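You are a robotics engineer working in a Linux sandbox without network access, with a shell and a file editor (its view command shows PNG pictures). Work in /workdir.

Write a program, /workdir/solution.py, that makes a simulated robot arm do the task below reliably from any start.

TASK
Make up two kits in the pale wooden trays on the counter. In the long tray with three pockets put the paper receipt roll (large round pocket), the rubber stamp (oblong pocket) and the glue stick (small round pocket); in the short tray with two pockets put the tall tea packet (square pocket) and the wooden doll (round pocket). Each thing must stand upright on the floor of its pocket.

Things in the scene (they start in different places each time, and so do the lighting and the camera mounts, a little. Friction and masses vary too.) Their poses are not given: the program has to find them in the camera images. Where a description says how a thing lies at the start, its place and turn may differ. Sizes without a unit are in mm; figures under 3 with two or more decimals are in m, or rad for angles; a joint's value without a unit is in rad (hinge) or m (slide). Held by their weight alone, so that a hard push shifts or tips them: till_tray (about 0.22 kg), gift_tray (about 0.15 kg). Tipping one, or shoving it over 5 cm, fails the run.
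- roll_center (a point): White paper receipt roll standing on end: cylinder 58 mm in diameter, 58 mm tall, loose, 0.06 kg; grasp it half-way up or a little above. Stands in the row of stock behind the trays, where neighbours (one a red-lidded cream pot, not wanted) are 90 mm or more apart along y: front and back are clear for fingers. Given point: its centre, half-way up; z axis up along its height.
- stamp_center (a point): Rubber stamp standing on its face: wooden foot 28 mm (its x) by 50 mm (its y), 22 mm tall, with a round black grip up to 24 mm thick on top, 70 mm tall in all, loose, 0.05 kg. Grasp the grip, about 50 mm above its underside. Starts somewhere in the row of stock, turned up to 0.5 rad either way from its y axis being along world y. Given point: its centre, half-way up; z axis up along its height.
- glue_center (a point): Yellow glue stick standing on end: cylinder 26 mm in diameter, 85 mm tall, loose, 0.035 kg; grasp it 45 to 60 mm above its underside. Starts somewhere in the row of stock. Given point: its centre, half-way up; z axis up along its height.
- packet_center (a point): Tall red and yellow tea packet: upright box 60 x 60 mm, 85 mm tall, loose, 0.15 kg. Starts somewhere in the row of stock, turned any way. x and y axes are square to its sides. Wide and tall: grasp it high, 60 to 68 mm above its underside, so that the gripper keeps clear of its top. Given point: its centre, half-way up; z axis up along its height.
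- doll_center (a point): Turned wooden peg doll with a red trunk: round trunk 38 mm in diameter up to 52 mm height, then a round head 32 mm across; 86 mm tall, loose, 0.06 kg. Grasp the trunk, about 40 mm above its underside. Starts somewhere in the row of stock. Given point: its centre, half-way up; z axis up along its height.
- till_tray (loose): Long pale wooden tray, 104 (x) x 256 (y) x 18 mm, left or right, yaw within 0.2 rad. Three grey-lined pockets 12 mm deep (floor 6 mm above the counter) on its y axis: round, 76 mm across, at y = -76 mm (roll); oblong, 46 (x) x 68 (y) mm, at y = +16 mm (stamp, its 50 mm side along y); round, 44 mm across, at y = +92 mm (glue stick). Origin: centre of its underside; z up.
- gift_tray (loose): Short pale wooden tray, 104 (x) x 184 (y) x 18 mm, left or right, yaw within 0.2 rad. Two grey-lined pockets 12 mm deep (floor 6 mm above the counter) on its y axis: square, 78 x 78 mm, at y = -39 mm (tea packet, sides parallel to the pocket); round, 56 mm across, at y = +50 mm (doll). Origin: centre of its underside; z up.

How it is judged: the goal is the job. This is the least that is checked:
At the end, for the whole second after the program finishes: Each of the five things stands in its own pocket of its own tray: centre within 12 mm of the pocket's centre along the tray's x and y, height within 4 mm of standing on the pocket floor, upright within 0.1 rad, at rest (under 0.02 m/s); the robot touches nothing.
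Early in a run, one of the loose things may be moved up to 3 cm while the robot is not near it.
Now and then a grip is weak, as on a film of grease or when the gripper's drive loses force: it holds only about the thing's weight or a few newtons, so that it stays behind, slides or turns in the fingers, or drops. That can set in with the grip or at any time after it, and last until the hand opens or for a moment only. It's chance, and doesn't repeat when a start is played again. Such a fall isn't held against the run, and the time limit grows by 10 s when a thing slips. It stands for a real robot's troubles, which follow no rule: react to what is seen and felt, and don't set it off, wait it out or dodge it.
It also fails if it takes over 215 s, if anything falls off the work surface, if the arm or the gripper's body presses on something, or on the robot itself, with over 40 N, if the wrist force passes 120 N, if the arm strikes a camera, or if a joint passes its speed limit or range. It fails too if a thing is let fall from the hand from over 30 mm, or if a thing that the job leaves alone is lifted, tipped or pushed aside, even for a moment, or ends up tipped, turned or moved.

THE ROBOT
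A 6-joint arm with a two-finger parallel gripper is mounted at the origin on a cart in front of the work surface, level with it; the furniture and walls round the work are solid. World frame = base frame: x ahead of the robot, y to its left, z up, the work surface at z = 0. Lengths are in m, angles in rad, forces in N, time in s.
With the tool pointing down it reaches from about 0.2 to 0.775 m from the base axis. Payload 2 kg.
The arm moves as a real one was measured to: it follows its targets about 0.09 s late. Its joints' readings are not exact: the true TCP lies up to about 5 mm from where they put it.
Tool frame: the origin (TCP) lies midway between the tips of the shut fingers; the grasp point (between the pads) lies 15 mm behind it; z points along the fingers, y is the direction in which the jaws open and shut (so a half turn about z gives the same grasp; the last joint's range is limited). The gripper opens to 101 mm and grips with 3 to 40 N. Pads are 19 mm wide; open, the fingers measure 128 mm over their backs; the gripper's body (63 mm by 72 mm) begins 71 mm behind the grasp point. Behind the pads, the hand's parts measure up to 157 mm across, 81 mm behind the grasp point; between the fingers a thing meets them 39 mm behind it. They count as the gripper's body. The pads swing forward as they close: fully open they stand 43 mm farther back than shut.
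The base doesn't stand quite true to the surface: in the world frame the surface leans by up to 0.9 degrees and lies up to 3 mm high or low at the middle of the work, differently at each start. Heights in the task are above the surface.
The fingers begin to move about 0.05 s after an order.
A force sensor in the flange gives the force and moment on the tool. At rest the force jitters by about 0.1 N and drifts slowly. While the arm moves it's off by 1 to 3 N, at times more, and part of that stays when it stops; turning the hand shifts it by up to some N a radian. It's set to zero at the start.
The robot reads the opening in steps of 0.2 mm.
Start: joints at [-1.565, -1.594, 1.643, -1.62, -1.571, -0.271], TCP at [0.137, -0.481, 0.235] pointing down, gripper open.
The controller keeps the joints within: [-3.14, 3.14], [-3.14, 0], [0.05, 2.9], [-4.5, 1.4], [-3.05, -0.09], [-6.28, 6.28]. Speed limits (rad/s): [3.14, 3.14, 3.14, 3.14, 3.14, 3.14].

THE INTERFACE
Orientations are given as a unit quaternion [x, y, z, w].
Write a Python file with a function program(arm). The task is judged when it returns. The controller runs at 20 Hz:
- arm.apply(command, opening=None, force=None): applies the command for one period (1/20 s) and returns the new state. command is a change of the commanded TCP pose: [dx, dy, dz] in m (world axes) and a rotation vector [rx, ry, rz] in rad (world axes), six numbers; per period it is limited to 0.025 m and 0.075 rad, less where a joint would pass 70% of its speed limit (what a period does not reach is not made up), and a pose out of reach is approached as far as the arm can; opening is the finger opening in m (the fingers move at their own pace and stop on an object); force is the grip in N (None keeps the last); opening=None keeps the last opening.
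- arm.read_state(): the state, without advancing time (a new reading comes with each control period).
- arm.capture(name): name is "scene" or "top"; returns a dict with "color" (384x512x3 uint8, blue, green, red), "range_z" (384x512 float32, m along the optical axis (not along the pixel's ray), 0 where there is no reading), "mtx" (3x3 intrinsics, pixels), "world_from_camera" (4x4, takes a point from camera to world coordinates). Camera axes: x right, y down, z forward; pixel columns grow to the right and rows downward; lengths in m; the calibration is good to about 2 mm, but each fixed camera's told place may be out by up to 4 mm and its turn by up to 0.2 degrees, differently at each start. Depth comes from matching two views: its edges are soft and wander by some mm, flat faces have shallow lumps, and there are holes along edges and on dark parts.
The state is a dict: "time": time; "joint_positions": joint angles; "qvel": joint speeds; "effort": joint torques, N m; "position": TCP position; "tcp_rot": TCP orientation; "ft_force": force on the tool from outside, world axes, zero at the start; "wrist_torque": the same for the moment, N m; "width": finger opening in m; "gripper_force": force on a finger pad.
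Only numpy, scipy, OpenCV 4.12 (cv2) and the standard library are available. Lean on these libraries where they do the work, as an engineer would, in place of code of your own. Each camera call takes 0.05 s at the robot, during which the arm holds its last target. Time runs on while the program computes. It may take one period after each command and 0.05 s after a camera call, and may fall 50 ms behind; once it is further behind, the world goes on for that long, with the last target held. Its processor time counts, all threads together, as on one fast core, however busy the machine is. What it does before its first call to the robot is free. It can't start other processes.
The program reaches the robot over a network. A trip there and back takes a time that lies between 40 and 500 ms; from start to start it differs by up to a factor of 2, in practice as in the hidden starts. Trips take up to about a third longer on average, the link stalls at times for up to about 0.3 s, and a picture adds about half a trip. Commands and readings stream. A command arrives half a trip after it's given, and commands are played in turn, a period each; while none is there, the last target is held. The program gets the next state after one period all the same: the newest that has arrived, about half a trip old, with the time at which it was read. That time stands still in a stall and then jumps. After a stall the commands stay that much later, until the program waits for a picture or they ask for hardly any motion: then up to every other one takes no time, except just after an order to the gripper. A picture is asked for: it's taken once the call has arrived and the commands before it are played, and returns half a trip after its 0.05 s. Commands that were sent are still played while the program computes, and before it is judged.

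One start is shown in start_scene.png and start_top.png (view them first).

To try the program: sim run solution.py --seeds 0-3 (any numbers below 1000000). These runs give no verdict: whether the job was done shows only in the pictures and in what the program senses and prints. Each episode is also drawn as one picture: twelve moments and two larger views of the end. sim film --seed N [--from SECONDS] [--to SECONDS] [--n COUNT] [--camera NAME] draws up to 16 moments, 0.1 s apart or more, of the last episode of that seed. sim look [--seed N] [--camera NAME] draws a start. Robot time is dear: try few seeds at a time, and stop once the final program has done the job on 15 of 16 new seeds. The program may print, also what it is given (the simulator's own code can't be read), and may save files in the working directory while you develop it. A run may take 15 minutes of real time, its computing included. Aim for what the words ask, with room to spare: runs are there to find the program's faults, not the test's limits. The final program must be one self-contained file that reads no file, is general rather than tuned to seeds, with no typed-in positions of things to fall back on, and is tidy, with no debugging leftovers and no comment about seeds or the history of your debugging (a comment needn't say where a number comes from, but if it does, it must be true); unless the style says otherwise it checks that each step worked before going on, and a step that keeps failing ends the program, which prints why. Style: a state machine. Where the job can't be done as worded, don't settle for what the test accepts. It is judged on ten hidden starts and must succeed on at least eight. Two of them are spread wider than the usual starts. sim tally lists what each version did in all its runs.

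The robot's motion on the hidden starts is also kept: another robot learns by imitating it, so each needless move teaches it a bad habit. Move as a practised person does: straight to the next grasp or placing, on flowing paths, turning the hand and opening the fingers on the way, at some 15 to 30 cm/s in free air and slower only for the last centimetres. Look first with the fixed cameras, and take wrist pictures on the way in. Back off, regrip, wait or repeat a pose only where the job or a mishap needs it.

View /workdir/start_scene.png

View /workdir/start_top.png

```bash
cd /workdir; ls -la; sim --help; sim run --help; sim film --help; sim look --help; python3 -V; nproc; python3 -c "import scipy, numpy, cv2; print(scipy.__version__, numpy.__version__, cv2.__version__)"
```

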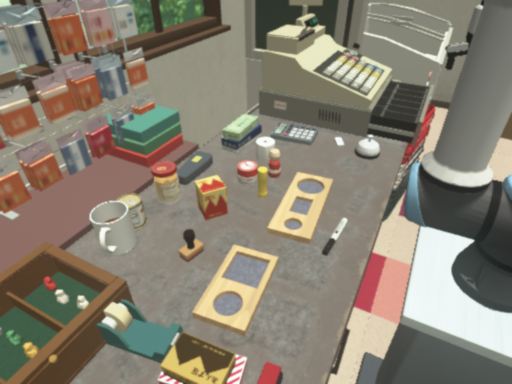

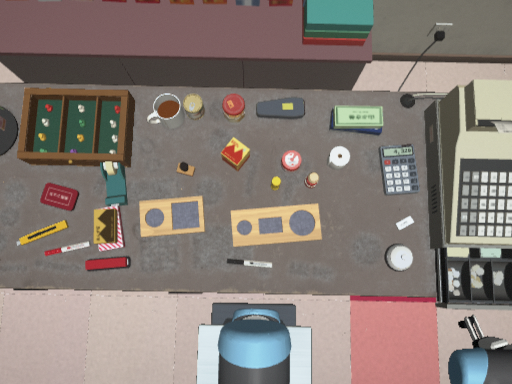

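```text
total 528
drwxr-xr-x  3 agent agent   4096 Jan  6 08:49 .
drwxr-xr-x 23 root  root    4096 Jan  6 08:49 ..
drwxr-xr-x  2 agent agent   4096 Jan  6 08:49 pics
-rw-r--r--  1 agent agent 253340 Jan  1  1970 start_scene.png
-rw-r--r--  1 agent agent 274316 Jan  1  1970 start_top.png
usage: sim [-h] {run,look,film,tally} ...

positional arguments:
  {run,look,film,tally}

options:
  -h, --help            show this help message and exit
usage: sim run [-h] [--seeds SEEDS] [--film] program

positional arguments:
  program

options:
  -h, --help     show this help message and exit
  --seeds SEEDS
  --film
usage: sim film [-h] [--seed SEED] [--from START] [--to STOP] [--n N]
                [--camera CAMERA]

options:
  -h, --help       show this help message and exit
  --seed SEED
  --from START
  --to STOP
  --n N
  --camera CAMERA
usage: sim look [-h] [--seed SEED] [--camera CAMERA]

options:
  -h, --help       show this help message and exit
  --seed SEED
  --camera CAMERA
Python 3.13.15
4
1.16.1 2.3.5 4.12.0
```

```bash
cd /workdir; mkdir -p data; cat > grab.py <<'E'
import numpy as np, pickle, time, os
def program(arm):
    s=arm.read_state(); print(s)
    out={'s':s}
    for i in range(2):
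      for n in ('top','scene'):
        out[n+str(i)]=arm.capture(n); print(n, arm.read_state()['time'])
    print(out['top0']['mtx'],out['top0']['world_from_camera'],out['scene0']['mtx'],out['scene0']['world_from_camera'])
    k=len(os.listdir('data'))
    pickle.dump(out,open(f'data/g{k}_{time.time():.0f}.pkl','wb'))
E
sim run grab.py --seeds 0-1; ls data pics; sim look --seed 2; sim tally
```

```text
seed 0: ran (3.13 s)
  peaks (forces smoothed over 0.04 s; joint_speed as a share of its limit): {'wrist_N': 0.03, 'joint_speed': 0.0}
  printed:
    {'time': 0.0, 'joint_positions': array([-1.565316, -1.593912,  1.643424, -1.6203  , -1.5708  , -0.271332]), 'qvel': array([ 0.00165717, -0.00119652, -0.00354161, -0.00117422, -0.00286987,
           -0.00015964]), 'effort': array([-8.04322726e-02, -2.10466643e+01, -2.25371512e+01, -2.47591586e+00,
           -6.92098902e-03,  2.03648567e-02]), 'position': array([ 0.13663659, -0.48095197,  0.23498785]), 'tcp_rot': array([ 7.97900595e-01, -6.02789051e-01, -3.98715525e-06, -2.19307552e-06]), 'ft_force': array([0., 0., 0.]), 'wrist_torque': array([-4.13250330e-05, -5.81456416e-04,  3.51729033e-04]), 'gripper_force': 0.0, 'width': 0.100912}
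    top 0.3083
    scene 0.7833
    top 1.225
    scene 1.7
    [[487.24969216   0.         254.61471133]
     [  0.         487.24969216 185.03084979]
     [  0.           0.           1.        ]] [[ 0.00402237 -0.9852466   0.17109341  0.31040748]
     [-0.99997424 -0.00294587  0.00654532  0.00637623]
     [-0.00594474 -0.17111533 -0.98523307  1.41007398]
     [ 0.          0.          0.          1.        ]] [[342.7223202    0.         261.44142404]
     [  0.         342.7223202  193.48475618]
     [  0.           0.           1.        ]] [[-0.91604986 -0.21388834  0.33927046  0.22624837]
     [-0.40037169  0.53738448 -0.74224015  0.61518316]
     [-0.02356217 -0.81576326 -0.57790581  0.54769423]
     [ 0.          0.          0.          1.        ]]
seed 1: ran (3.7 s)
  peaks (forces smoothed over 0.04 s; joint_speed as a share of its limit): {'wrist_N': 0.05, 'joint_speed': 0.0}
  printed:
    {'time': 0.0, 'joint_positions': array([-1.565292, -1.593888,  1.6434  , -1.620312, -1.5708  , -0.271296]), 'qvel': array([-0.00121534,  0.00067788, -0.00309859,  0.00053363,  0.00385978,
            0.00325139]), 'effort': array([  0.34282385, -21.49640396, -22.48671513,  -2.45236704,
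             0.07051299,   0.04727679]), 'position': array([ 0.13664821, -0.48096289,  0.23498929]), 'tcp_rot': array([ 7.97896978e-01, -6.02793839e-01, -3.44161618e-07,  2.57444570e-06]), 'ft_force': array([0., 0., 0.]), 'wrist_torque': array([0.00673941, 0.00449268, 0.00253948]), 'gripper_force': 0.0, 'width': 0.100912}
    top 0.4
    scene 0.95
    top 1.6
    scene 2.2
    [[487.24969216   0.         254.61471133]
     [  0.         487.24969216 185.03084979]
     [  0.           0.           1.        ]] [[-0.01911853 -0.99057956  0.13559727  0.32974947]
     [-0.99980013  0.01814852 -0.00838622  0.0078573 ]
     [ 0.00584633 -0.1357305  -0.99072855  1.40686539]
     [ 0.          0.          0.          1.        ]] [[342.7223202    0.         261.44142404]
     [  0.         342.7223202  193.48475618]
     [  0.           0.           1.        ]] [[-0.89321731 -0.26794505  0.36106548  0.24819234]
     [-0.44955157  0.51767453 -0.72795361  0.63798289]
     [ 0.00813716 -0.81253832 -0.58285097  0.5473146 ]
     [ 0.          0.          0.          1.        ]]
2 run
data:
g0_1799225662.pkl
g1_1799225663.pkl

pics:
picture: /workdir/pics/look_1.png
version 1, grab.py: 2 runs, on seeds 0-1; peak wrist force 0 N, highest fall 0 mm, largest shift of a thing to be left alone 0 mm
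The program as it stands hasn't run.
```

```bash
cd /workdir; ls -la pics; cat > v.py <<'E'
import pickle,glob,cv2,numpy as np
for k,f in enumerate(sorted(glob.glob('data/g*.pkl'))):
    d=pickle.load(open(f,'rb'))
    rows=[]
    for n in ('top0','scene0'):
        c=d[n]; z=c['range_z'];K=c['mtx'];T=c['world_from_camera']
        v,u=np.indices(z.shape)
        P=np.stack([(u-K[0,2])/K[0,0]*z,(v-K[1,2])/K[1,1]*z,z],-1)@T[:3,:3].T+T[:3,3]
        h=cv2.applyColorMap(np.clip((P[...,2]+.02)/.12*255,0,255).astype('uint8'),cv2.COLORMAP_TURBO);h[z==0]=0
        sl=(slice(80,290),slice(110,400)) if n=='top0' else (slice(125,335),slice(110,400))
        rows.append(np.hstack([cv2.resize(x[sl],None,fx=3,fy=3,interpolation=cv2.INTER_CUBIC if x is not h else 0) for x in (c['color'],h)]))
    cv2.imwrite(f'pics/v{k}.png',np.vstack(rows))
E
python3 v.py
```

View /workdir/pics/v0.png

View /workdir/pics/v1.png

View /workdir/pics/look_1.png

```text
total 260
drwxr-xr-x 2 agent agent   4096 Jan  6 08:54 .
drwxr-xr-x 4 agent agent   4096 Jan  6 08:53 ..
-rw-r--r-- 1 agent agent 254581 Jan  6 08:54 look_1.png
```

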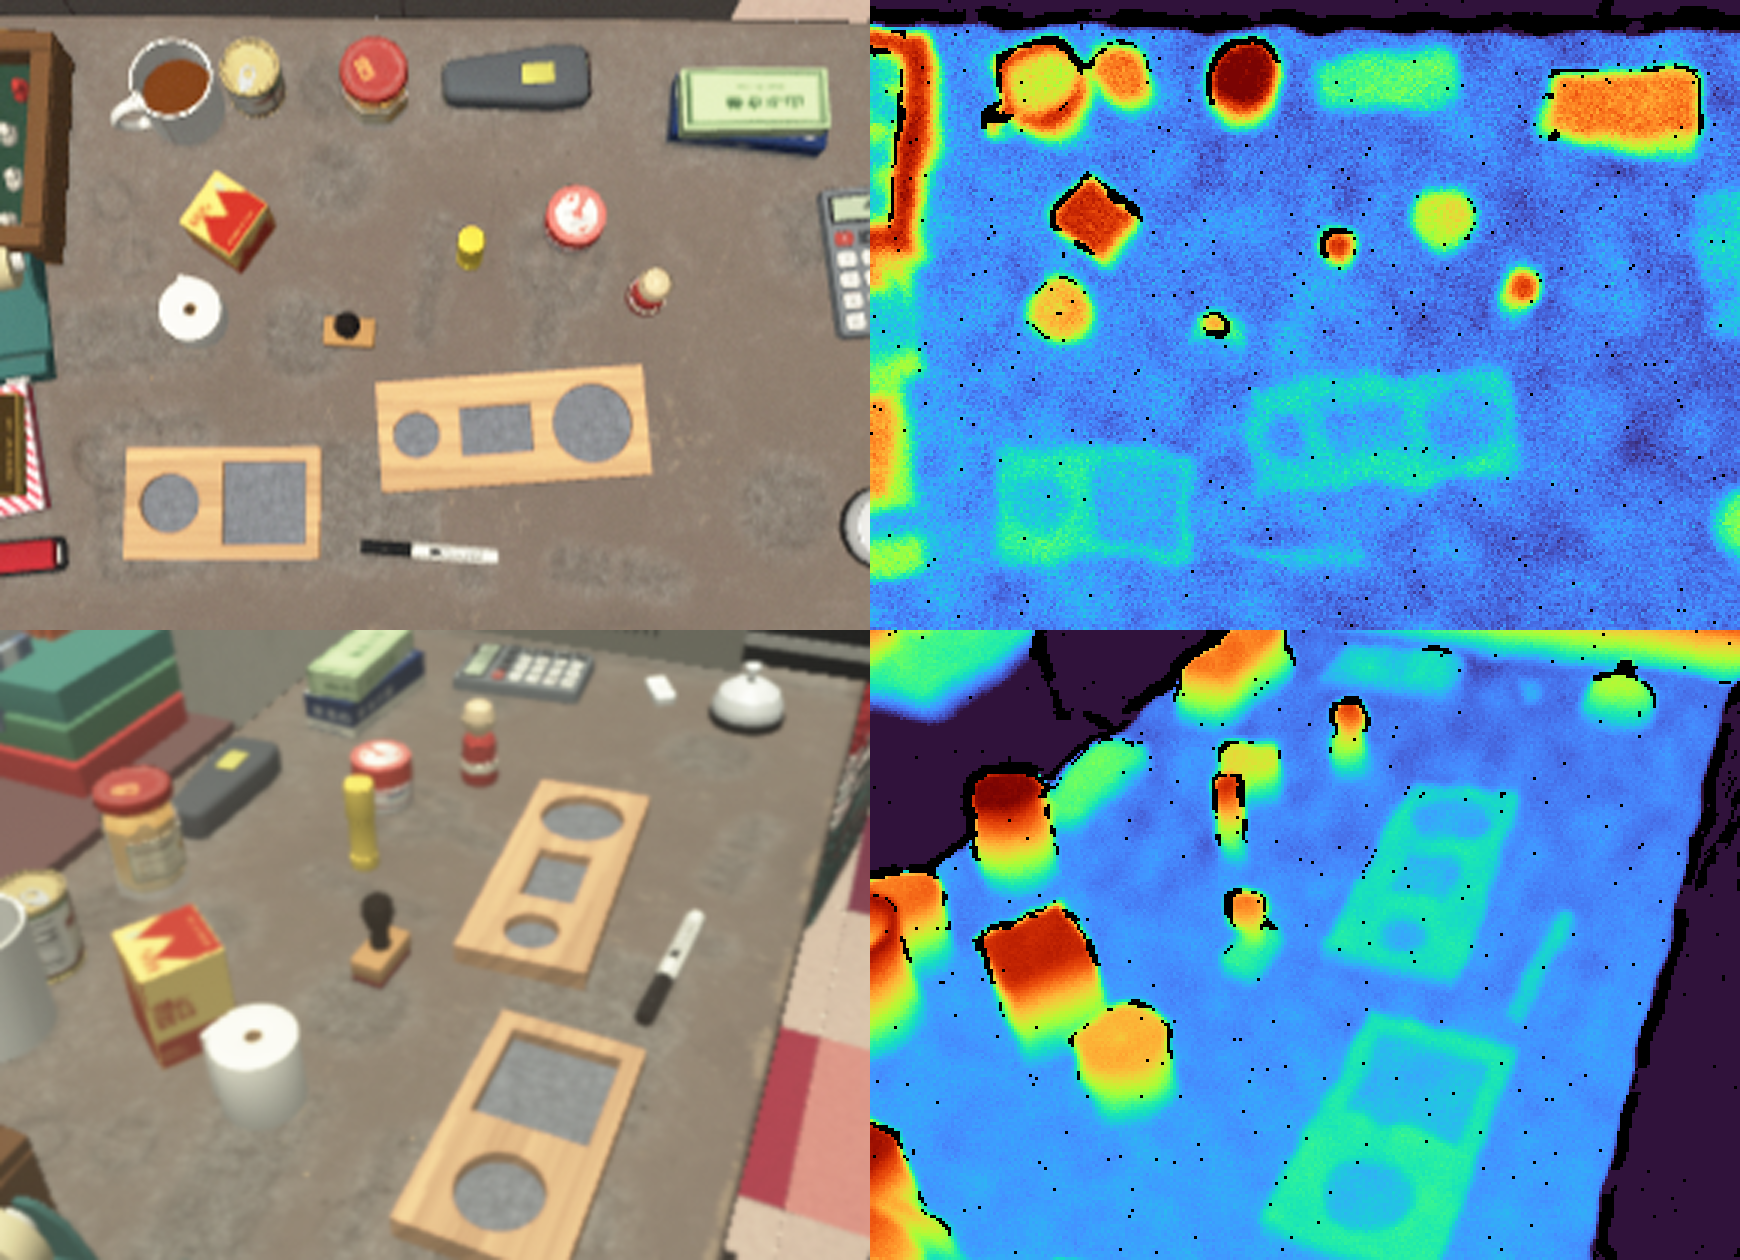

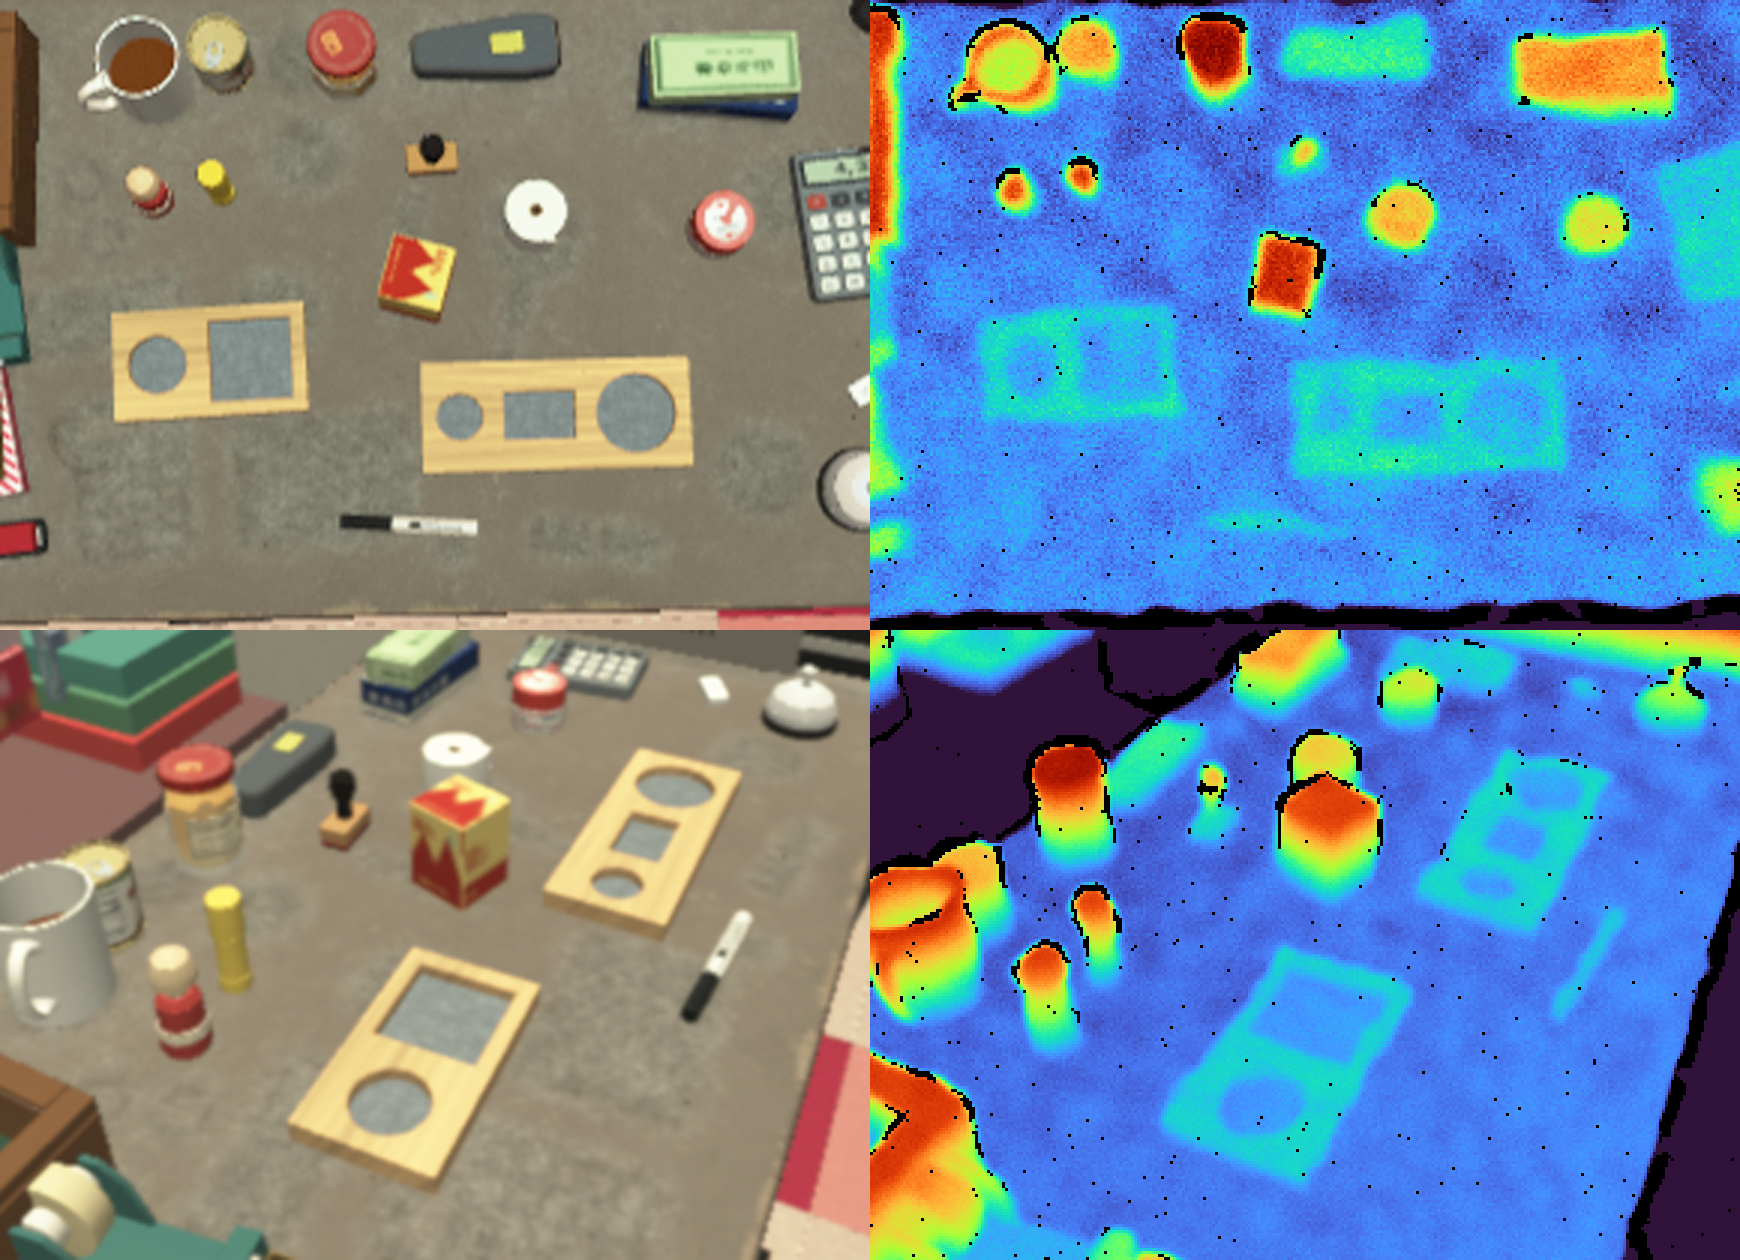

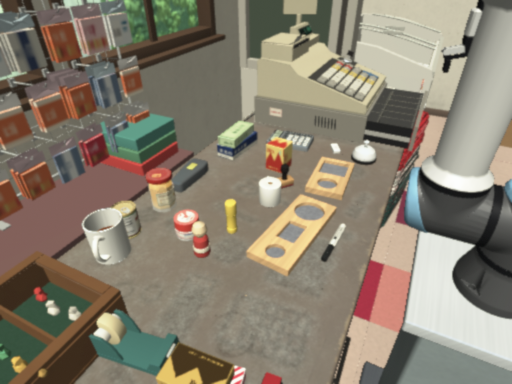

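```bash
cd /workdir; cat > v2.py <<'E'
import pickle,glob,cv2,numpy as np
from scipy.spatial.transform import Rotation as Ro
fs=sorted(glob.glob('data/g*.pkl'))
for k,f in enumerate(fs):
    d=pickle.load(open(f,'rb'))
    for n in ('top0','top1','scene0','scene1'):
        c=d[n]; z=c['range_z'];K=c['mtx'];T=c['world_from_camera']
        v,u=np.indices(z.shape)
        P=np.stack([(u-K[0,2])/K[0,0]*z,(v-K[1,2])/K[1,1]*z,z],-1)@T[:3,:3].T+T[:3,3]
        m=(z>0)&(abs(P[...,2])<.015)&(P[...,0]>.27)&(P[...,0]<.75)&(abs(P[...,1])<.45)
        p=P[m];A=np.c_[p[:,0]-.5,p[:,1],np.ones(len(p))];w=np.ones(len(p),bool)
        for t in (.01,.006,.005,.004,.004):
            co=np.linalg.lstsq(A[w],p[w,2],rcond=None)[0];r=p[:,2]-A@co;w=abs(r)<t
        print(k,n,np.round(co*[57.3,57.3,1000],2),r[w].std(),np.median(c['color'][m],0))
    print('frame diff',np.median(abs(d['top0']['range_z']-d['top1']['range_z'])),np.std(d['top0']['color'].astype(float)-d['top1']['color']))
def fk(q):
    d=[.1625,0,0,.1333,.0997,.0996];a=[0,-.425,-.3922,0,0,0];al=[np.pi/2,0,0,np.pi/2,-np.pi/2,0]
    T=np.diag([-1.,-1,1,1])
    for i in range(6):
        c,s,ca,sa=np.cos(q[i]),np.sin(q[i]),np.cos(al[i]),np.sin(al[i])
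        T=T@np.array([[c,-s*ca,s*sa,a[i]*c],[s,c*ca,-c*sa,a[i]*s],[0,sa,ca,d[i]],[0,0,0,1]]);print(T[:3,3].round(4))
    return T
print(fk(d['s']['joint_positions']).round(4),d['s']['position'],Ro.from_quat(d['s']['tcp_rot']).as_matrix().round(3))
d=pickle.load(open(fs[0],'rb'));e=pickle.load(open(fs[1],'rb'))
def cr(im,u,v): return cv2.resize(im[v-30:v+30,u-24:u+24],None,fx=7,fy=7,interpolation=cv2.INTER_CUBIC)
a=[cr(d['scene0']['color'],*p) for p in [(237,228),(230,190),(270,163),(170,244),(194,269)]]
b=[cr(e['scene0']['color'],*p) for p in [(224,184),(186,228),(170,249),(263,195),(262,170)]]
c=[cr(d['top0']['color'],*p) for p in [(226,190),(267,162),(326,177),(186,153),(173,183)]]
cv2.imwrite('pics/z.png',np.vstack([np.hstack(x) for x in (a,b,c)]))
E
python3 v2.py
```

View /workdir/pics/z.png

```text
0 top0 [-0.26  0.55  0.52] 0.002171554565666737 [115. 130. 145.]
0 top1 [-0.1   0.52  0.46] 0.0021692205015796167 [115. 130. 145.]
0 scene0 [-0.17  0.65  1.84] 0.0016052148107123284 [120. 138. 150.]
0 scene1 [-0.24  0.65  1.86] 0.0016123339439300733 [121. 138. 150.]
frame diff 0.0041549206 1.5016695454807552
1 top0 [-0.77  0.08 -0.04] 0.0021691953075189496 [106. 125. 131.]
1 top1 [-0.83  0.07 -0.07] 0.002164048368833718 [106. 125. 131.]
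1 scene0 [-0.67  0.11 -3.18] 0.0015896233268055046 [118. 142. 153.]
1 scene1 [-0.66  0.15 -3.36] 0.0015493839014815132 [118. 142. 153.]
frame diff 0.0040662885 1.5686369712095973
[0.     0.     0.1625]
[-1.000e-04  9.800e-03  5.874e-01]
[ 0.0021 -0.3819  0.568 ]
[ 0.1354 -0.3812  0.568 ]
[ 0.1359 -0.4809  0.568 ]
[ 0.1359 -0.4809  0.4684]
[[-0.9619 -0.2733 -0.      0.1359]
 [-0.2733  0.9619 -0.     -0.4809]
 [ 0.     -0.     -1.      0.4684]
 [ 0.      0.      0.      1.    ]] [ 0.13664821 -0.48096289  0.23498929] [[ 0.273 -0.962 -0.   ]
 [-0.962 -0.273 -0.   ]
 [ 0.     0.    -1.   ]]
```

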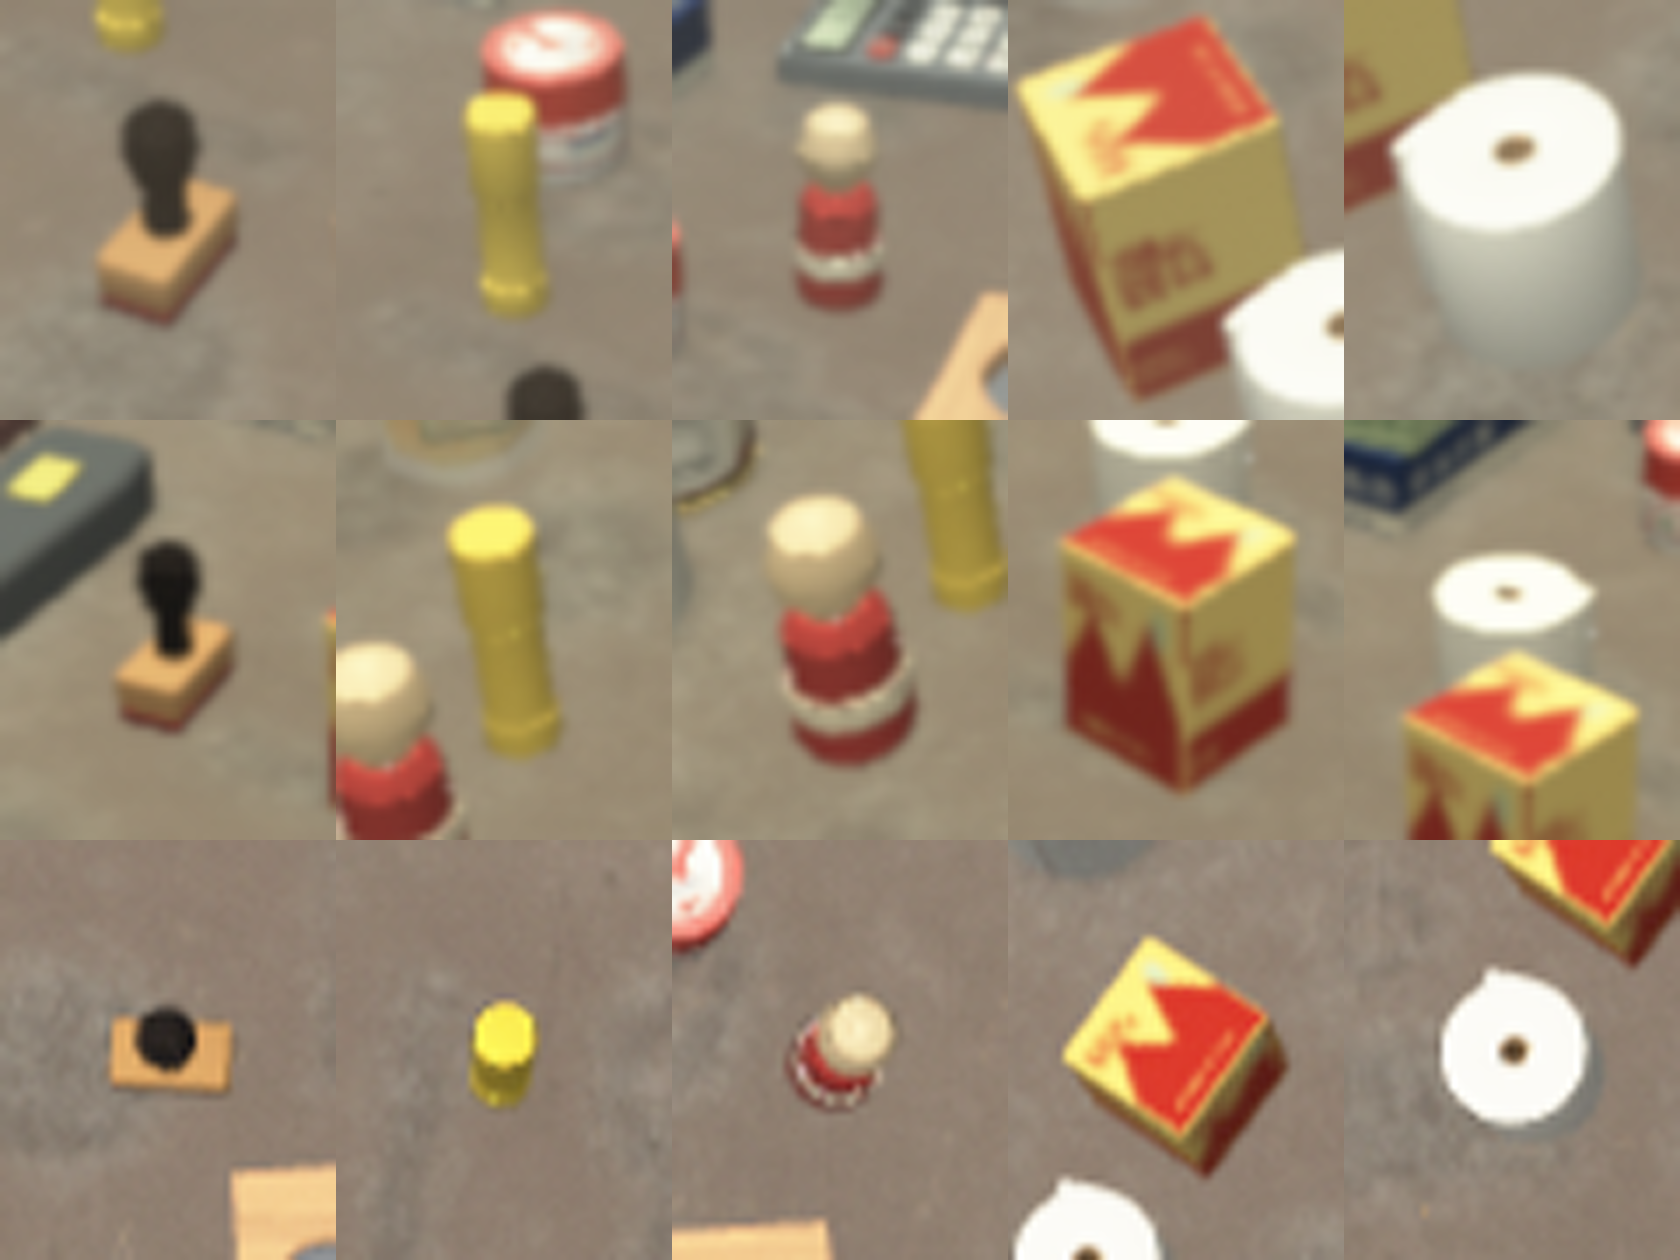

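```bash
cd /workdir; for s in 3 4 5 6 7 8 9 10 11 12 13 14; do sim look --seed $s --camera top; done; ls pics; python3 - <<'E'
import cv2,glob,numpy as np
fs=sorted(glob.glob('pics/look_*.png'),key=lambda f:int(f.split('_')[1][:-4]))[1:]
im=[cv2.resize(cv2.imread(f)[70:300,90:430],None,fx=1.7,fy=1.7,interpolation=cv2.INTER_CUBIC) for f in fs]
cv2.imwrite('pics/z.png',np.vstack([np.hstack(im[i:i+3]) for i in range(0,12,3)]))
E
```

View /workdir/pics/z.png

```text
picture: /workdir/pics/look_2.png
picture: /workdir/pics/look_3.png
picture: /workdir/pics/look_4.png
picture: /workdir/pics/look_5.png
picture: /workdir/pics/look_6.png
picture: /workdir/pics/look_7.png
picture: /workdir/pics/look_8.png
picture: /workdir/pics/look_9.png
picture: /workdir/pics/look_10.png
picture: /workdir/pics/look_11.png
picture: /workdir/pics/look_12.png
picture: /workdir/pics/look_13.png
look_1.png
look_10.png
look_11.png
look_12.png
look_13.png
look_2.png
look_3.png
look_4.png
look_5.png
look_6.png
look_7.png
look_8.png
look_9.png
v0.png
v1.png
z.png
```

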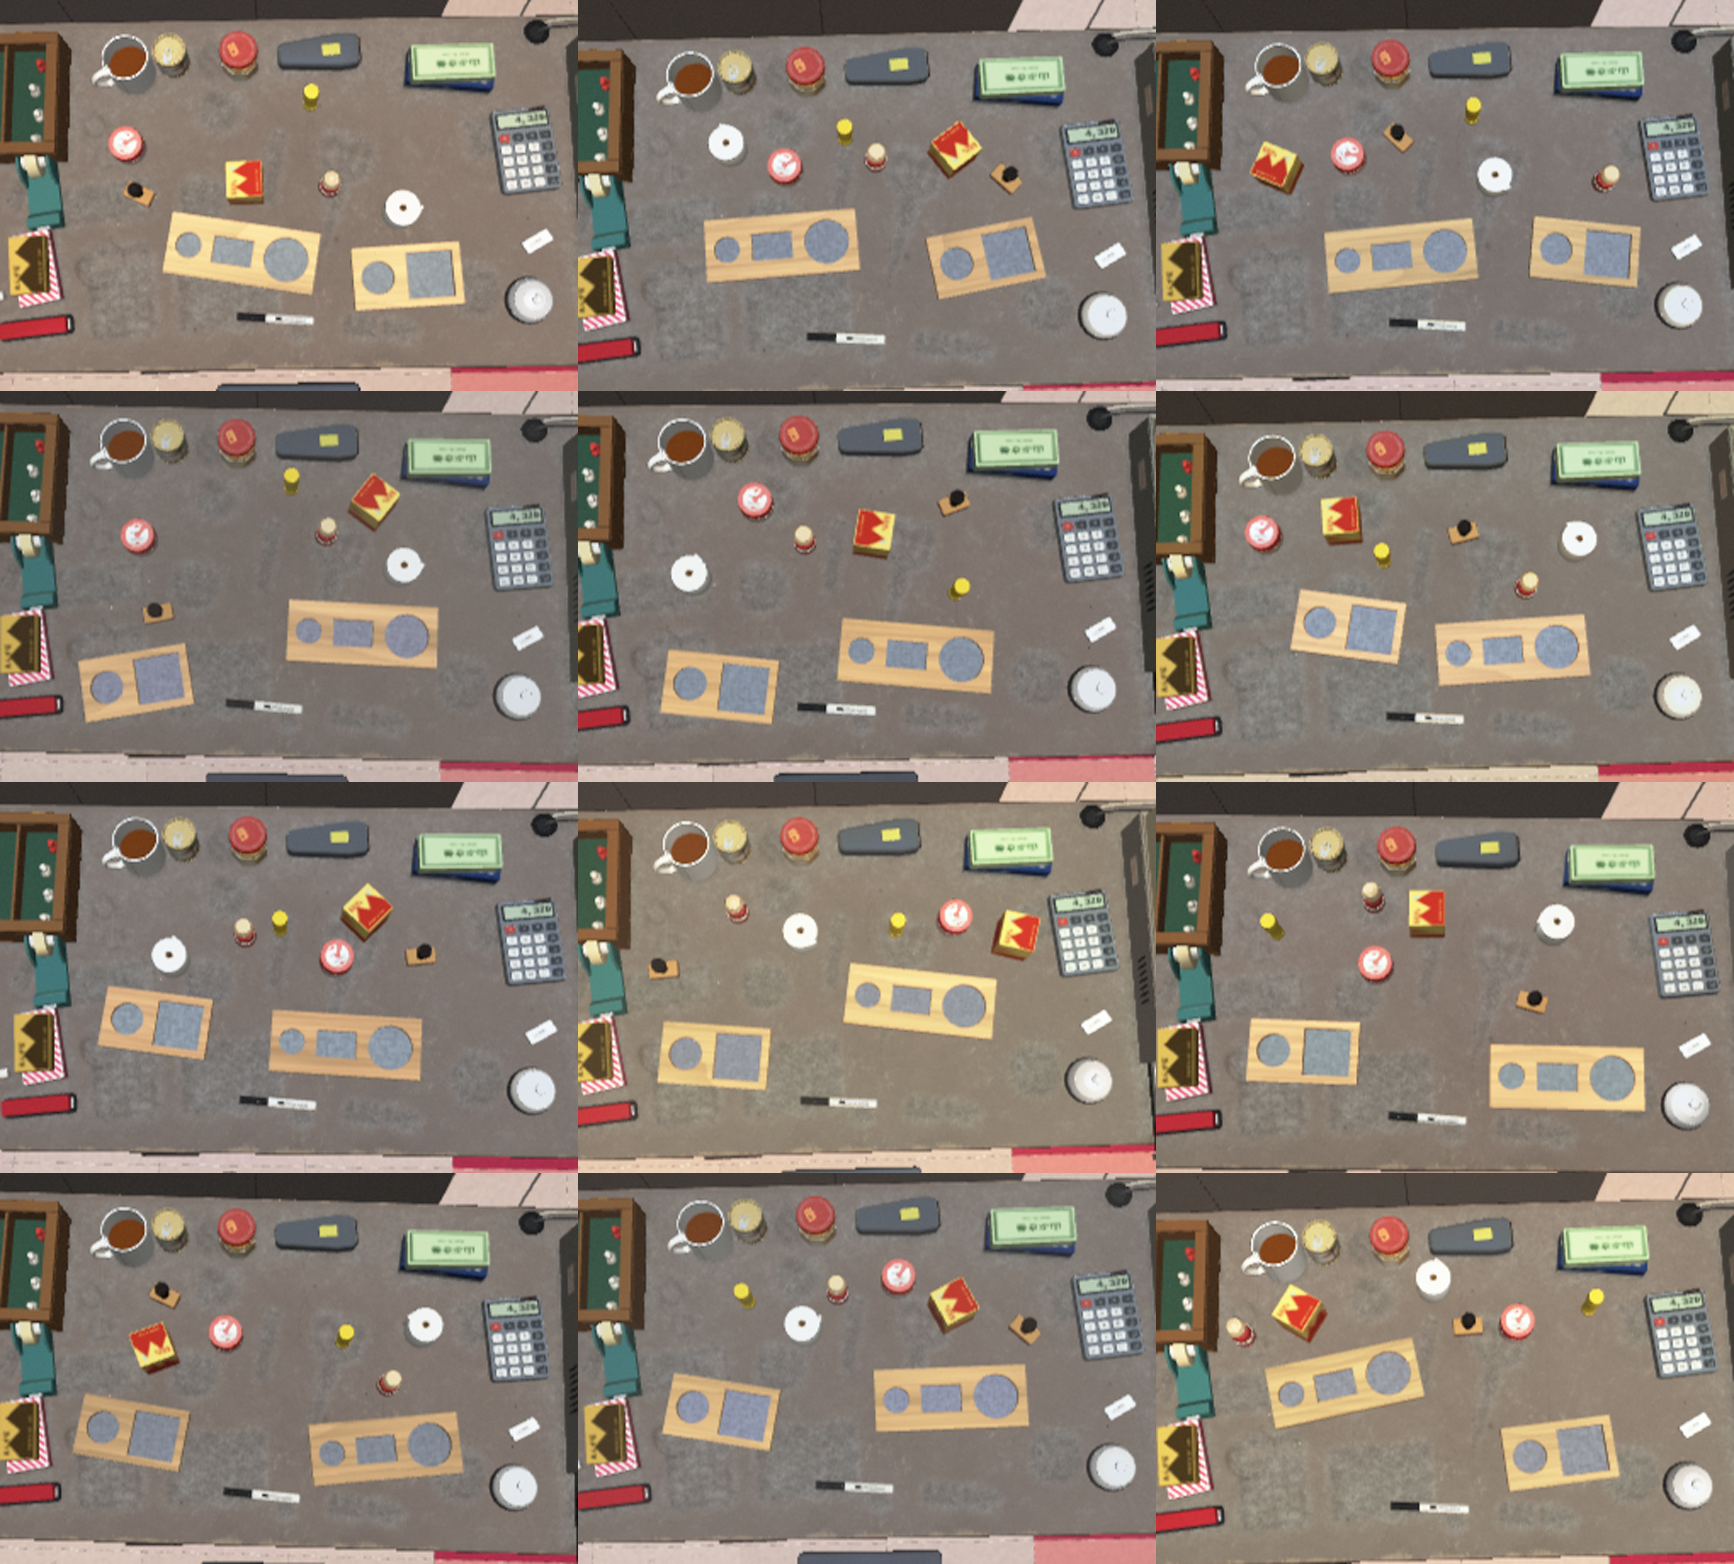

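```bash
cd /workdir; mkdir -p src; cat > src/a_head.py <<'E'
"""Make up two kits: stand five things in the pockets of two wooden trays.

Seeing:   shape models are searched for in colour and depth, then fitted to colour edges.
Planning: grasps and arcs are checked against a height map of the counter.
Acting:   a state machine (class Job) picks, carries, places and checks each thing.

Poses are 4x4 matrices in the counter frame, whose plane z = 0 is the measured surface.
"""
from collections import namedtuple
from functools import cached_property

import cv2
import numpy as np
from scipy import ndimage
from scipy.spatial import ConvexHull
from scipy.spatial.transform import Rotation

MM = 1e-3
PERIOD = 0.05
UP = np.array([0.0, 0.0, 1.0])
WORK_LOW, WORK_HIGH = np.array([0.22, -0.50]), np.array([0.78, 0.50])  # where things are sought
TRAY_HEIGHT, POCKET_FLOOR = 18 * MM, 6 * MM


# ------------------------------------------------------------------ poses

def pose_of(position=(0, 0, 0), rotvec=(0, 0, 0)):
    pose = np.eye(4)
    pose[:3, :3] = cv2.Rodrigues(np.asarray(rotvec, float))[0]
    pose[:3, 3] = position
    return pose


def moved(pose, points):
    return points @ pose[:3, :3].T + pose[:3, 3]


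def about(pivot, rotvec):
    """The motion that turns about a point."""
    return pose_of(pivot, rotvec) @ pose_of(-np.asarray(pivot))


def turn_between(a, b):
    """Rotation vector, in the common frame, that turns pose a into pose b."""
    return Rotation.from_matrix(b[:3, :3] @ a[:3, :3].T).as_rotvec()


def yaw_of(pose):
    return np.arctan2(pose[1, 0], pose[0, 0])


def tilt_of(pose):
    return np.arccos(np.clip(pose[2, 2], -1, 1))


def unit(vectors):
    return vectors / np.maximum(np.linalg.norm(vectors, axis=-1, keepdims=True), 1e-12)


def lattice(*axes):
    return np.stack(np.meshgrid(*axes, indexing="ij"), -1).reshape(-1, len(axes))


inverse = np.linalg.inv
norm = np.linalg.norm

E
cat > src/b_models.py <<'E'
# ------------------------------------------------------------------ shape models

RED, YELLOW, WOOD, PALE, WHITE, GREY, BLACK = (1 << bit for bit in range(7))


def block(size_x, size_y, bottom, top):
    return lattice([-size_x / 2, size_x / 2], [-size_y / 2, size_y / 2], [bottom, top]) * MM


def turned(*profile):
    """Corners of a convex body of revolution, from (radius, height) pairs in mm."""
    angles = np.linspace(0, 2 * np.pi, 20, endpoint=False)
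    return np.array([(r * np.cos(a), r * np.sin(a), z) for r, z in profile for a in angles]) * MM


def ball(radius, height):
    return turned(*[(radius * np.cos(a), height + radius * np.sin(a)) for a in np.linspace(-1.3, 1.3, 7)])


def along(start, end, spacing):
    count = max(1, round(norm(end - start) / spacing))
    return start + (np.arange(count)[:, None] + 0.5) / count * (end - start)


class Shape:
    """A union of convex parts, each given as (corners, colours it may show); origin on the underside.

    edges: rows of (point, direction, normal that must face the eye, normal that must not).
    skin, normals, paint: samples of the surface.
    """

    def __init__(self, *parts, spacing=5 * MM):
        self.corners = np.vstack([corners for corners, _ in parts])
        self.height = self.corners[:, 2].max()
        self.centre = UP * self.height / 2
        self.faces, edges, skin, normals, paint = [], [], [], [], []
        random = np.random.default_rng(0)
        for corners, colours in parts:
            hull = ConvexHull(corners)
            self.faces.append(np.unique(hull.equations.round(6), axis=0))
            edges += self.edges_of(hull, spacing)
            triangles = corners[hull.simplices]
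            area = norm(np.cross(*(triangles[:, 1:] - triangles[:, :1]).swapaxes(0, 1)), axis=1) / 2
            count = int(np.clip(area.sum() / spacing ** 2, 60, 300))
            chosen = np.searchsorted(np.cumsum(area), (np.arange(count) + 0.5) / count * area.sum())
            skin.append(np.einsum("nk,nkj->nj", random.dirichlet([1, 1, 1], count), triangles[chosen]))
            normals.append(hull.equations[chosen, :3])
            paint.append(np.full(count, colours, np.uint8))
        self.edges = np.array(edges)
        self.skin, self.normals, self.paint = np.vstack(skin), np.vstack(normals), np.concatenate(paint)

    @staticmethod
    def edges_of(hull, spacing):
        edges = []
        for face, neighbours in enumerate(hull.neighbors):
            for opposite, other in enumerate(neighbours):
                front, back = hull.equations[[face, other], :3]
                if front @ back > 0.9999:
                    continue
                start, end = hull.points[np.delete(hull.simplices[face], opposite)]
                crease = front @ back < 0.3 and face < other
                for point in along(start, end, spacing):
                    edges.append((point, unit(end - start), front, back))
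                    if crease:
                        edges.append((point, unit(end - start), front, -back))
        return edges

    def hides(self, points, eye):
        """Which points this shape covers as seen from the eye, all in its own frame."""
        rays = unit(eye - points)
        starts = points + 1.5 * MM * rays
        hidden = np.zeros(len(points), bool)
        for faces in self.faces:
            slope = rays @ faces[:, :3].T
            reach = -(starts @ faces[:, :3].T + faces[:, 3]) / np.where(slope == 0, 1e-12, slope)
            enter = np.where(slope < 0, reach, 0).max(1).clip(0)
            hidden |= enter < np.where(slope >= 0, reach, np.inf).min(1)
        return hidden

    def distance(self, points):
        """Roughly how far outside the shape each point lies."""
        return np.min([(points @ f[:, :3].T + f[:, 3]).max(1) for f in self.faces], axis=0)


class TrayShape(Shape):
    """A wooden slab with pockets, each given as (y, outline of its rim)."""

    def __init__(self, length, *pockets):
        super().__init__((block(104, length, 0, TRAY_HEIGHT / MM), WOOD | PALE | YELLOW), spacing=8 * MM)
        self.skin = lattice(np.arange(-45, 46, 10), np.arange(5 - length / 2, length / 2, 10), [0]) * MM
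        self.skin[:, 2] = TRAY_HEIGHT
        self.normals = np.tile(UP, (len(self.skin), 1))
        self.paint = np.full(len(self.skin), self.paint[0])
        edges = list(self.edges)
        for y, outline in pockets:
            hull = ConvexHull(outline[:, :2] + [0, y * MM])
            inside = (self.skin[:, :2] @ hull.equations[:, :2].T + hull.equations[:, 2]).max(1) < 0
            self.paint[inside] = GREY
            for (start, end), (nx, ny, _) in zip(hull.points[hull.simplices], hull.equations):
                wall, direction = np.array([-nx, -ny, 0]), unit(np.r_[end - start, 0])
                for point in along(start, end, 8 * MM):
                    edges.append((np.r_[point, TRAY_HEIGHT], direction, UP, wall))
                    edges.append((np.r_[point, POCKET_FLOOR], direction, wall, -UP))
        self.edges = np.array(edges)

    def hides(self, points, eye):
        return np.zeros(len(points), bool)


TRAYS = {
    "till tray": TrayShape(256, (-76, turned((38, 0))), (16, block(46, 68, 0, 0)), (92, turned((22, 0)))),
    "gift tray": TrayShape(184, (-39, block(78, 78, 0, 0)), (50, turned((28, 0)))),
}

# width, grasp_height: where the pads hold it upright.  symmetry: how many yaws fit its pocket (0: all).
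Thing = namedtuple("Thing", "shape tray pocket_y width grasp_height symmetry")
THINGS = {
    "packet": Thing(Shape((block(60, 60, 0, 85), RED | YELLOW | WOOD)),
                    "gift tray", -39 * MM, 60 * MM, 64 * MM, 4),
    "roll": Thing(Shape((turned((29, 0), (29, 58)), WHITE | GREY)),
                  "till tray", -76 * MM, 58 * MM, 38 * MM, 0),
    "doll": Thing(Shape((turned((19, 0), (19, 22), (17, 46), (12, 53)), RED | PALE | WOOD),
                        (ball(16, 70), PALE | WOOD)),
                  "gift tray", 50 * MM, 38 * MM, 44 * MM, 0),
    "glue": Thing(Shape((turned((13, 0), (13, 85)), YELLOW)),
                  "till tray", 92 * MM, 26 * MM, 54 * MM, 0),
    "stamp": Thing(Shape((block(28, 50, 0, 22), WOOD | RED), (turned((7, 22), (7, 48)), BLACK),
                         (ball(12, 58), BLACK)),
                   "till tray", 16 * MM, 24 * MM, 52 * MM, 2),
}
SHAPES = TRAYS | {name: thing.shape for name, thing in THINGS.items()}

E
cat > t_col.py <<'E'
import pickle,glob,cv2,numpy as np
fs=sorted(glob.glob('data/g*.pkl'))
d=pickle.load(open(fs[0],'rb'));e=pickle.load(open(fs[1],'rb'))
def show(im,ref,pts):
    for n,(c,(x,y)) in pts.items():
        u=int(c[0]-24+x/7);v=int(c[1]-30+y/7)
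        p=im[v,u].astype(float); q=p/ref
        print(f'{n:14s}',p, 'lum %.2f  R/G %.2f  B/G %.2f'%(q[1],q[2]/q[1],q[0]/q[1]))
s=(237,228);g=(230,190);o=(270,163);p=(170,244);r=(194,269)
show(d['scene0']['color'],np.array([120,138,150.]),{'knob':(s,(160,140)),'foot top':(s,(150,255)),'foot side':(s,(140,290)),'foot side2':(s,(205,250)),'glue top':(g,(165,112)),'glue side':(g,(175,220)),'head top':(o,(165,122)),'head side':(o,(165,160)),'trunk':(o,(165,235)),'band':(o,(165,268)),'pk y':(p,(70,130)),'pk r':(p,(190,80)),'pk side':(p,(220,200)),'pk rside':(p,(170,340)),'roll top':(r,(160,110)),'roll s':(r,(170,260)),'roll s2':(r,(190,340)),'roll s3':(r,(90,260)),'tray':(o,(310,340))})
s=(226,190);g=(267,162);o=(326,177);p=(186,153);r=(173,183)
show(d['top0']['color'],np.array([115,130,145.]),{'knob':(s,(165,200)),'foot top':(s,(215,225)),'glue top':(g,(168,190)),'glue side':(g,(165,240)),'head top':(o,(185,190)),'trunk':(o,(150,235)),'pk y':(p,(140,160)),'pk r':(p,(200,200)),'roll top':(r,(140,190)),'tray':(s,(290,380))})
for (u,v) in [(306,220),(276,222),(198,247),(236,224),(160,235)]:
    q=d['top0']['color'][v,u]/np.array([115,130,145.]);print(q[1],q[2]/q[1],q[0]/q[1])
for f in sorted(glob.glob('pics/look_*.png')):
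    im=cv2.imread(f)[130:280,130:380].reshape(-1,3);m=np.median(im,0);print(m,(m/m[1]).round(2))
E
python3 t_col.py
```

```text
knob           [49. 58. 65.] lum 0.42  R/G 1.03  B/G 0.97
foot top       [118. 179. 224.] lum 1.30  R/G 1.15  B/G 0.76
foot side      [ 79. 115. 144.] lum 0.83  R/G 1.15  B/G 0.79
foot side2     [ 74. 106. 133.] lum 0.77  R/G 1.15  B/G 0.80
glue top       [117. 239. 250.] lum 1.73  R/G 0.96  B/G 0.56
glue side      [ 68. 136. 152.] lum 0.99  R/G 1.03  B/G 0.57
head top       [200. 241. 250.] lum 1.75  R/G 0.95  B/G 0.95
head side      [144. 185. 204.] lum 1.34  R/G 1.01  B/G 0.90
trunk          [ 60.  69. 144.] lum 0.50  R/G 1.92  B/G 1.00
band           [158. 186. 192.] lum 1.35  R/G 0.95  B/G 0.98
pk y           [146. 238. 250.] lum 1.72  R/G 0.97  B/G 0.71
pk r           [ 66.  83. 215.] lum 0.60  R/G 2.38  B/G 0.91
pk side        [ 90. 147. 164.] lum 1.07  R/G 1.03  B/G 0.70
pk rside       [ 53.  66. 125.] lum 0.48  R/G 1.74  B/G 0.92
roll top       [244. 251. 251.] lum 1.82  R/G 0.92  B/G 1.12
roll s         [174. 191. 192.] lum 1.38  R/G 0.92  B/G 1.05
roll s2        [142. 157. 157.] lum 1.14  R/G 0.92  B/G 1.04
roll s3        [150. 166. 166.] lum 1.20  R/G 0.92  B/G 1.04
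tray           [149. 204. 239.] lum 1.48  R/G 1.08  B/G 0.84
knob           [33. 38. 43.] lum 0.29  R/G 1.01  B/G 0.98
foot top       [103. 168. 223.] lum 1.29  R/G 1.19  B/G 0.69
glue top       [ 83. 240. 252.] lum 1.85  R/G 0.94  B/G 0.39
glue side      [ 35. 107. 124.] lum 0.82  R/G 1.04  B/G 0.37
head top       [199. 241. 251.] lum 1.85  R/G 0.93  B/G 0.93
trunk          [ 51.  56. 157.] lum 0.43  R/G 2.51  B/G 1.03
pk y           [103. 192. 247.] lum 1.48  R/G 1.15  B/G 0.61
pk r           [ 46.  58. 222.] lum 0.45  R/G 3.43  B/G 0.90
roll top       [247. 251. 252.] lum 1.93  R/G 0.90  B/G 1.11
tray           [141. 198. 240.] lum 1.52  R/G 1.09  B/G 0.81
1.0923076923076922 0.8776104905293833 1.1383955909369259
1.0923076923076922 0.8776104905293833 1.1543172075933865
1.123076923076923 0.8842701936702881 1.1536628945801073
1.5461538461538462 1.0705095213587235 0.8323599394332684
1.4615384615384615 1.1088929219600725 0.8032036613272312
[111. 128. 139.] [0.87 1.   1.09]
[116. 125. 137.] [0.93 1.   1.1 ]
[112. 119. 128.] [0.94 1.   1.08]
[115. 121. 129.] [0.95 1.   1.07]
[120. 135. 148.] [0.89 1.   1.1 ]
[114. 126. 141.] [0.9  1.   1.12]
[117. 123. 130.] [0.95 1.   1.06]
[117. 120. 126.] [0.98 1.   1.05]
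[109. 114. 122.] [0.96 1.   1.07]
[111. 117. 127.] [0.95 1.   1.09]
[117. 125. 132.] [0.94 1.   1.06]
[114. 118. 126.] [0.97 1.   1.07]
[118. 135. 147.] [0.87 1.   1.09]
```

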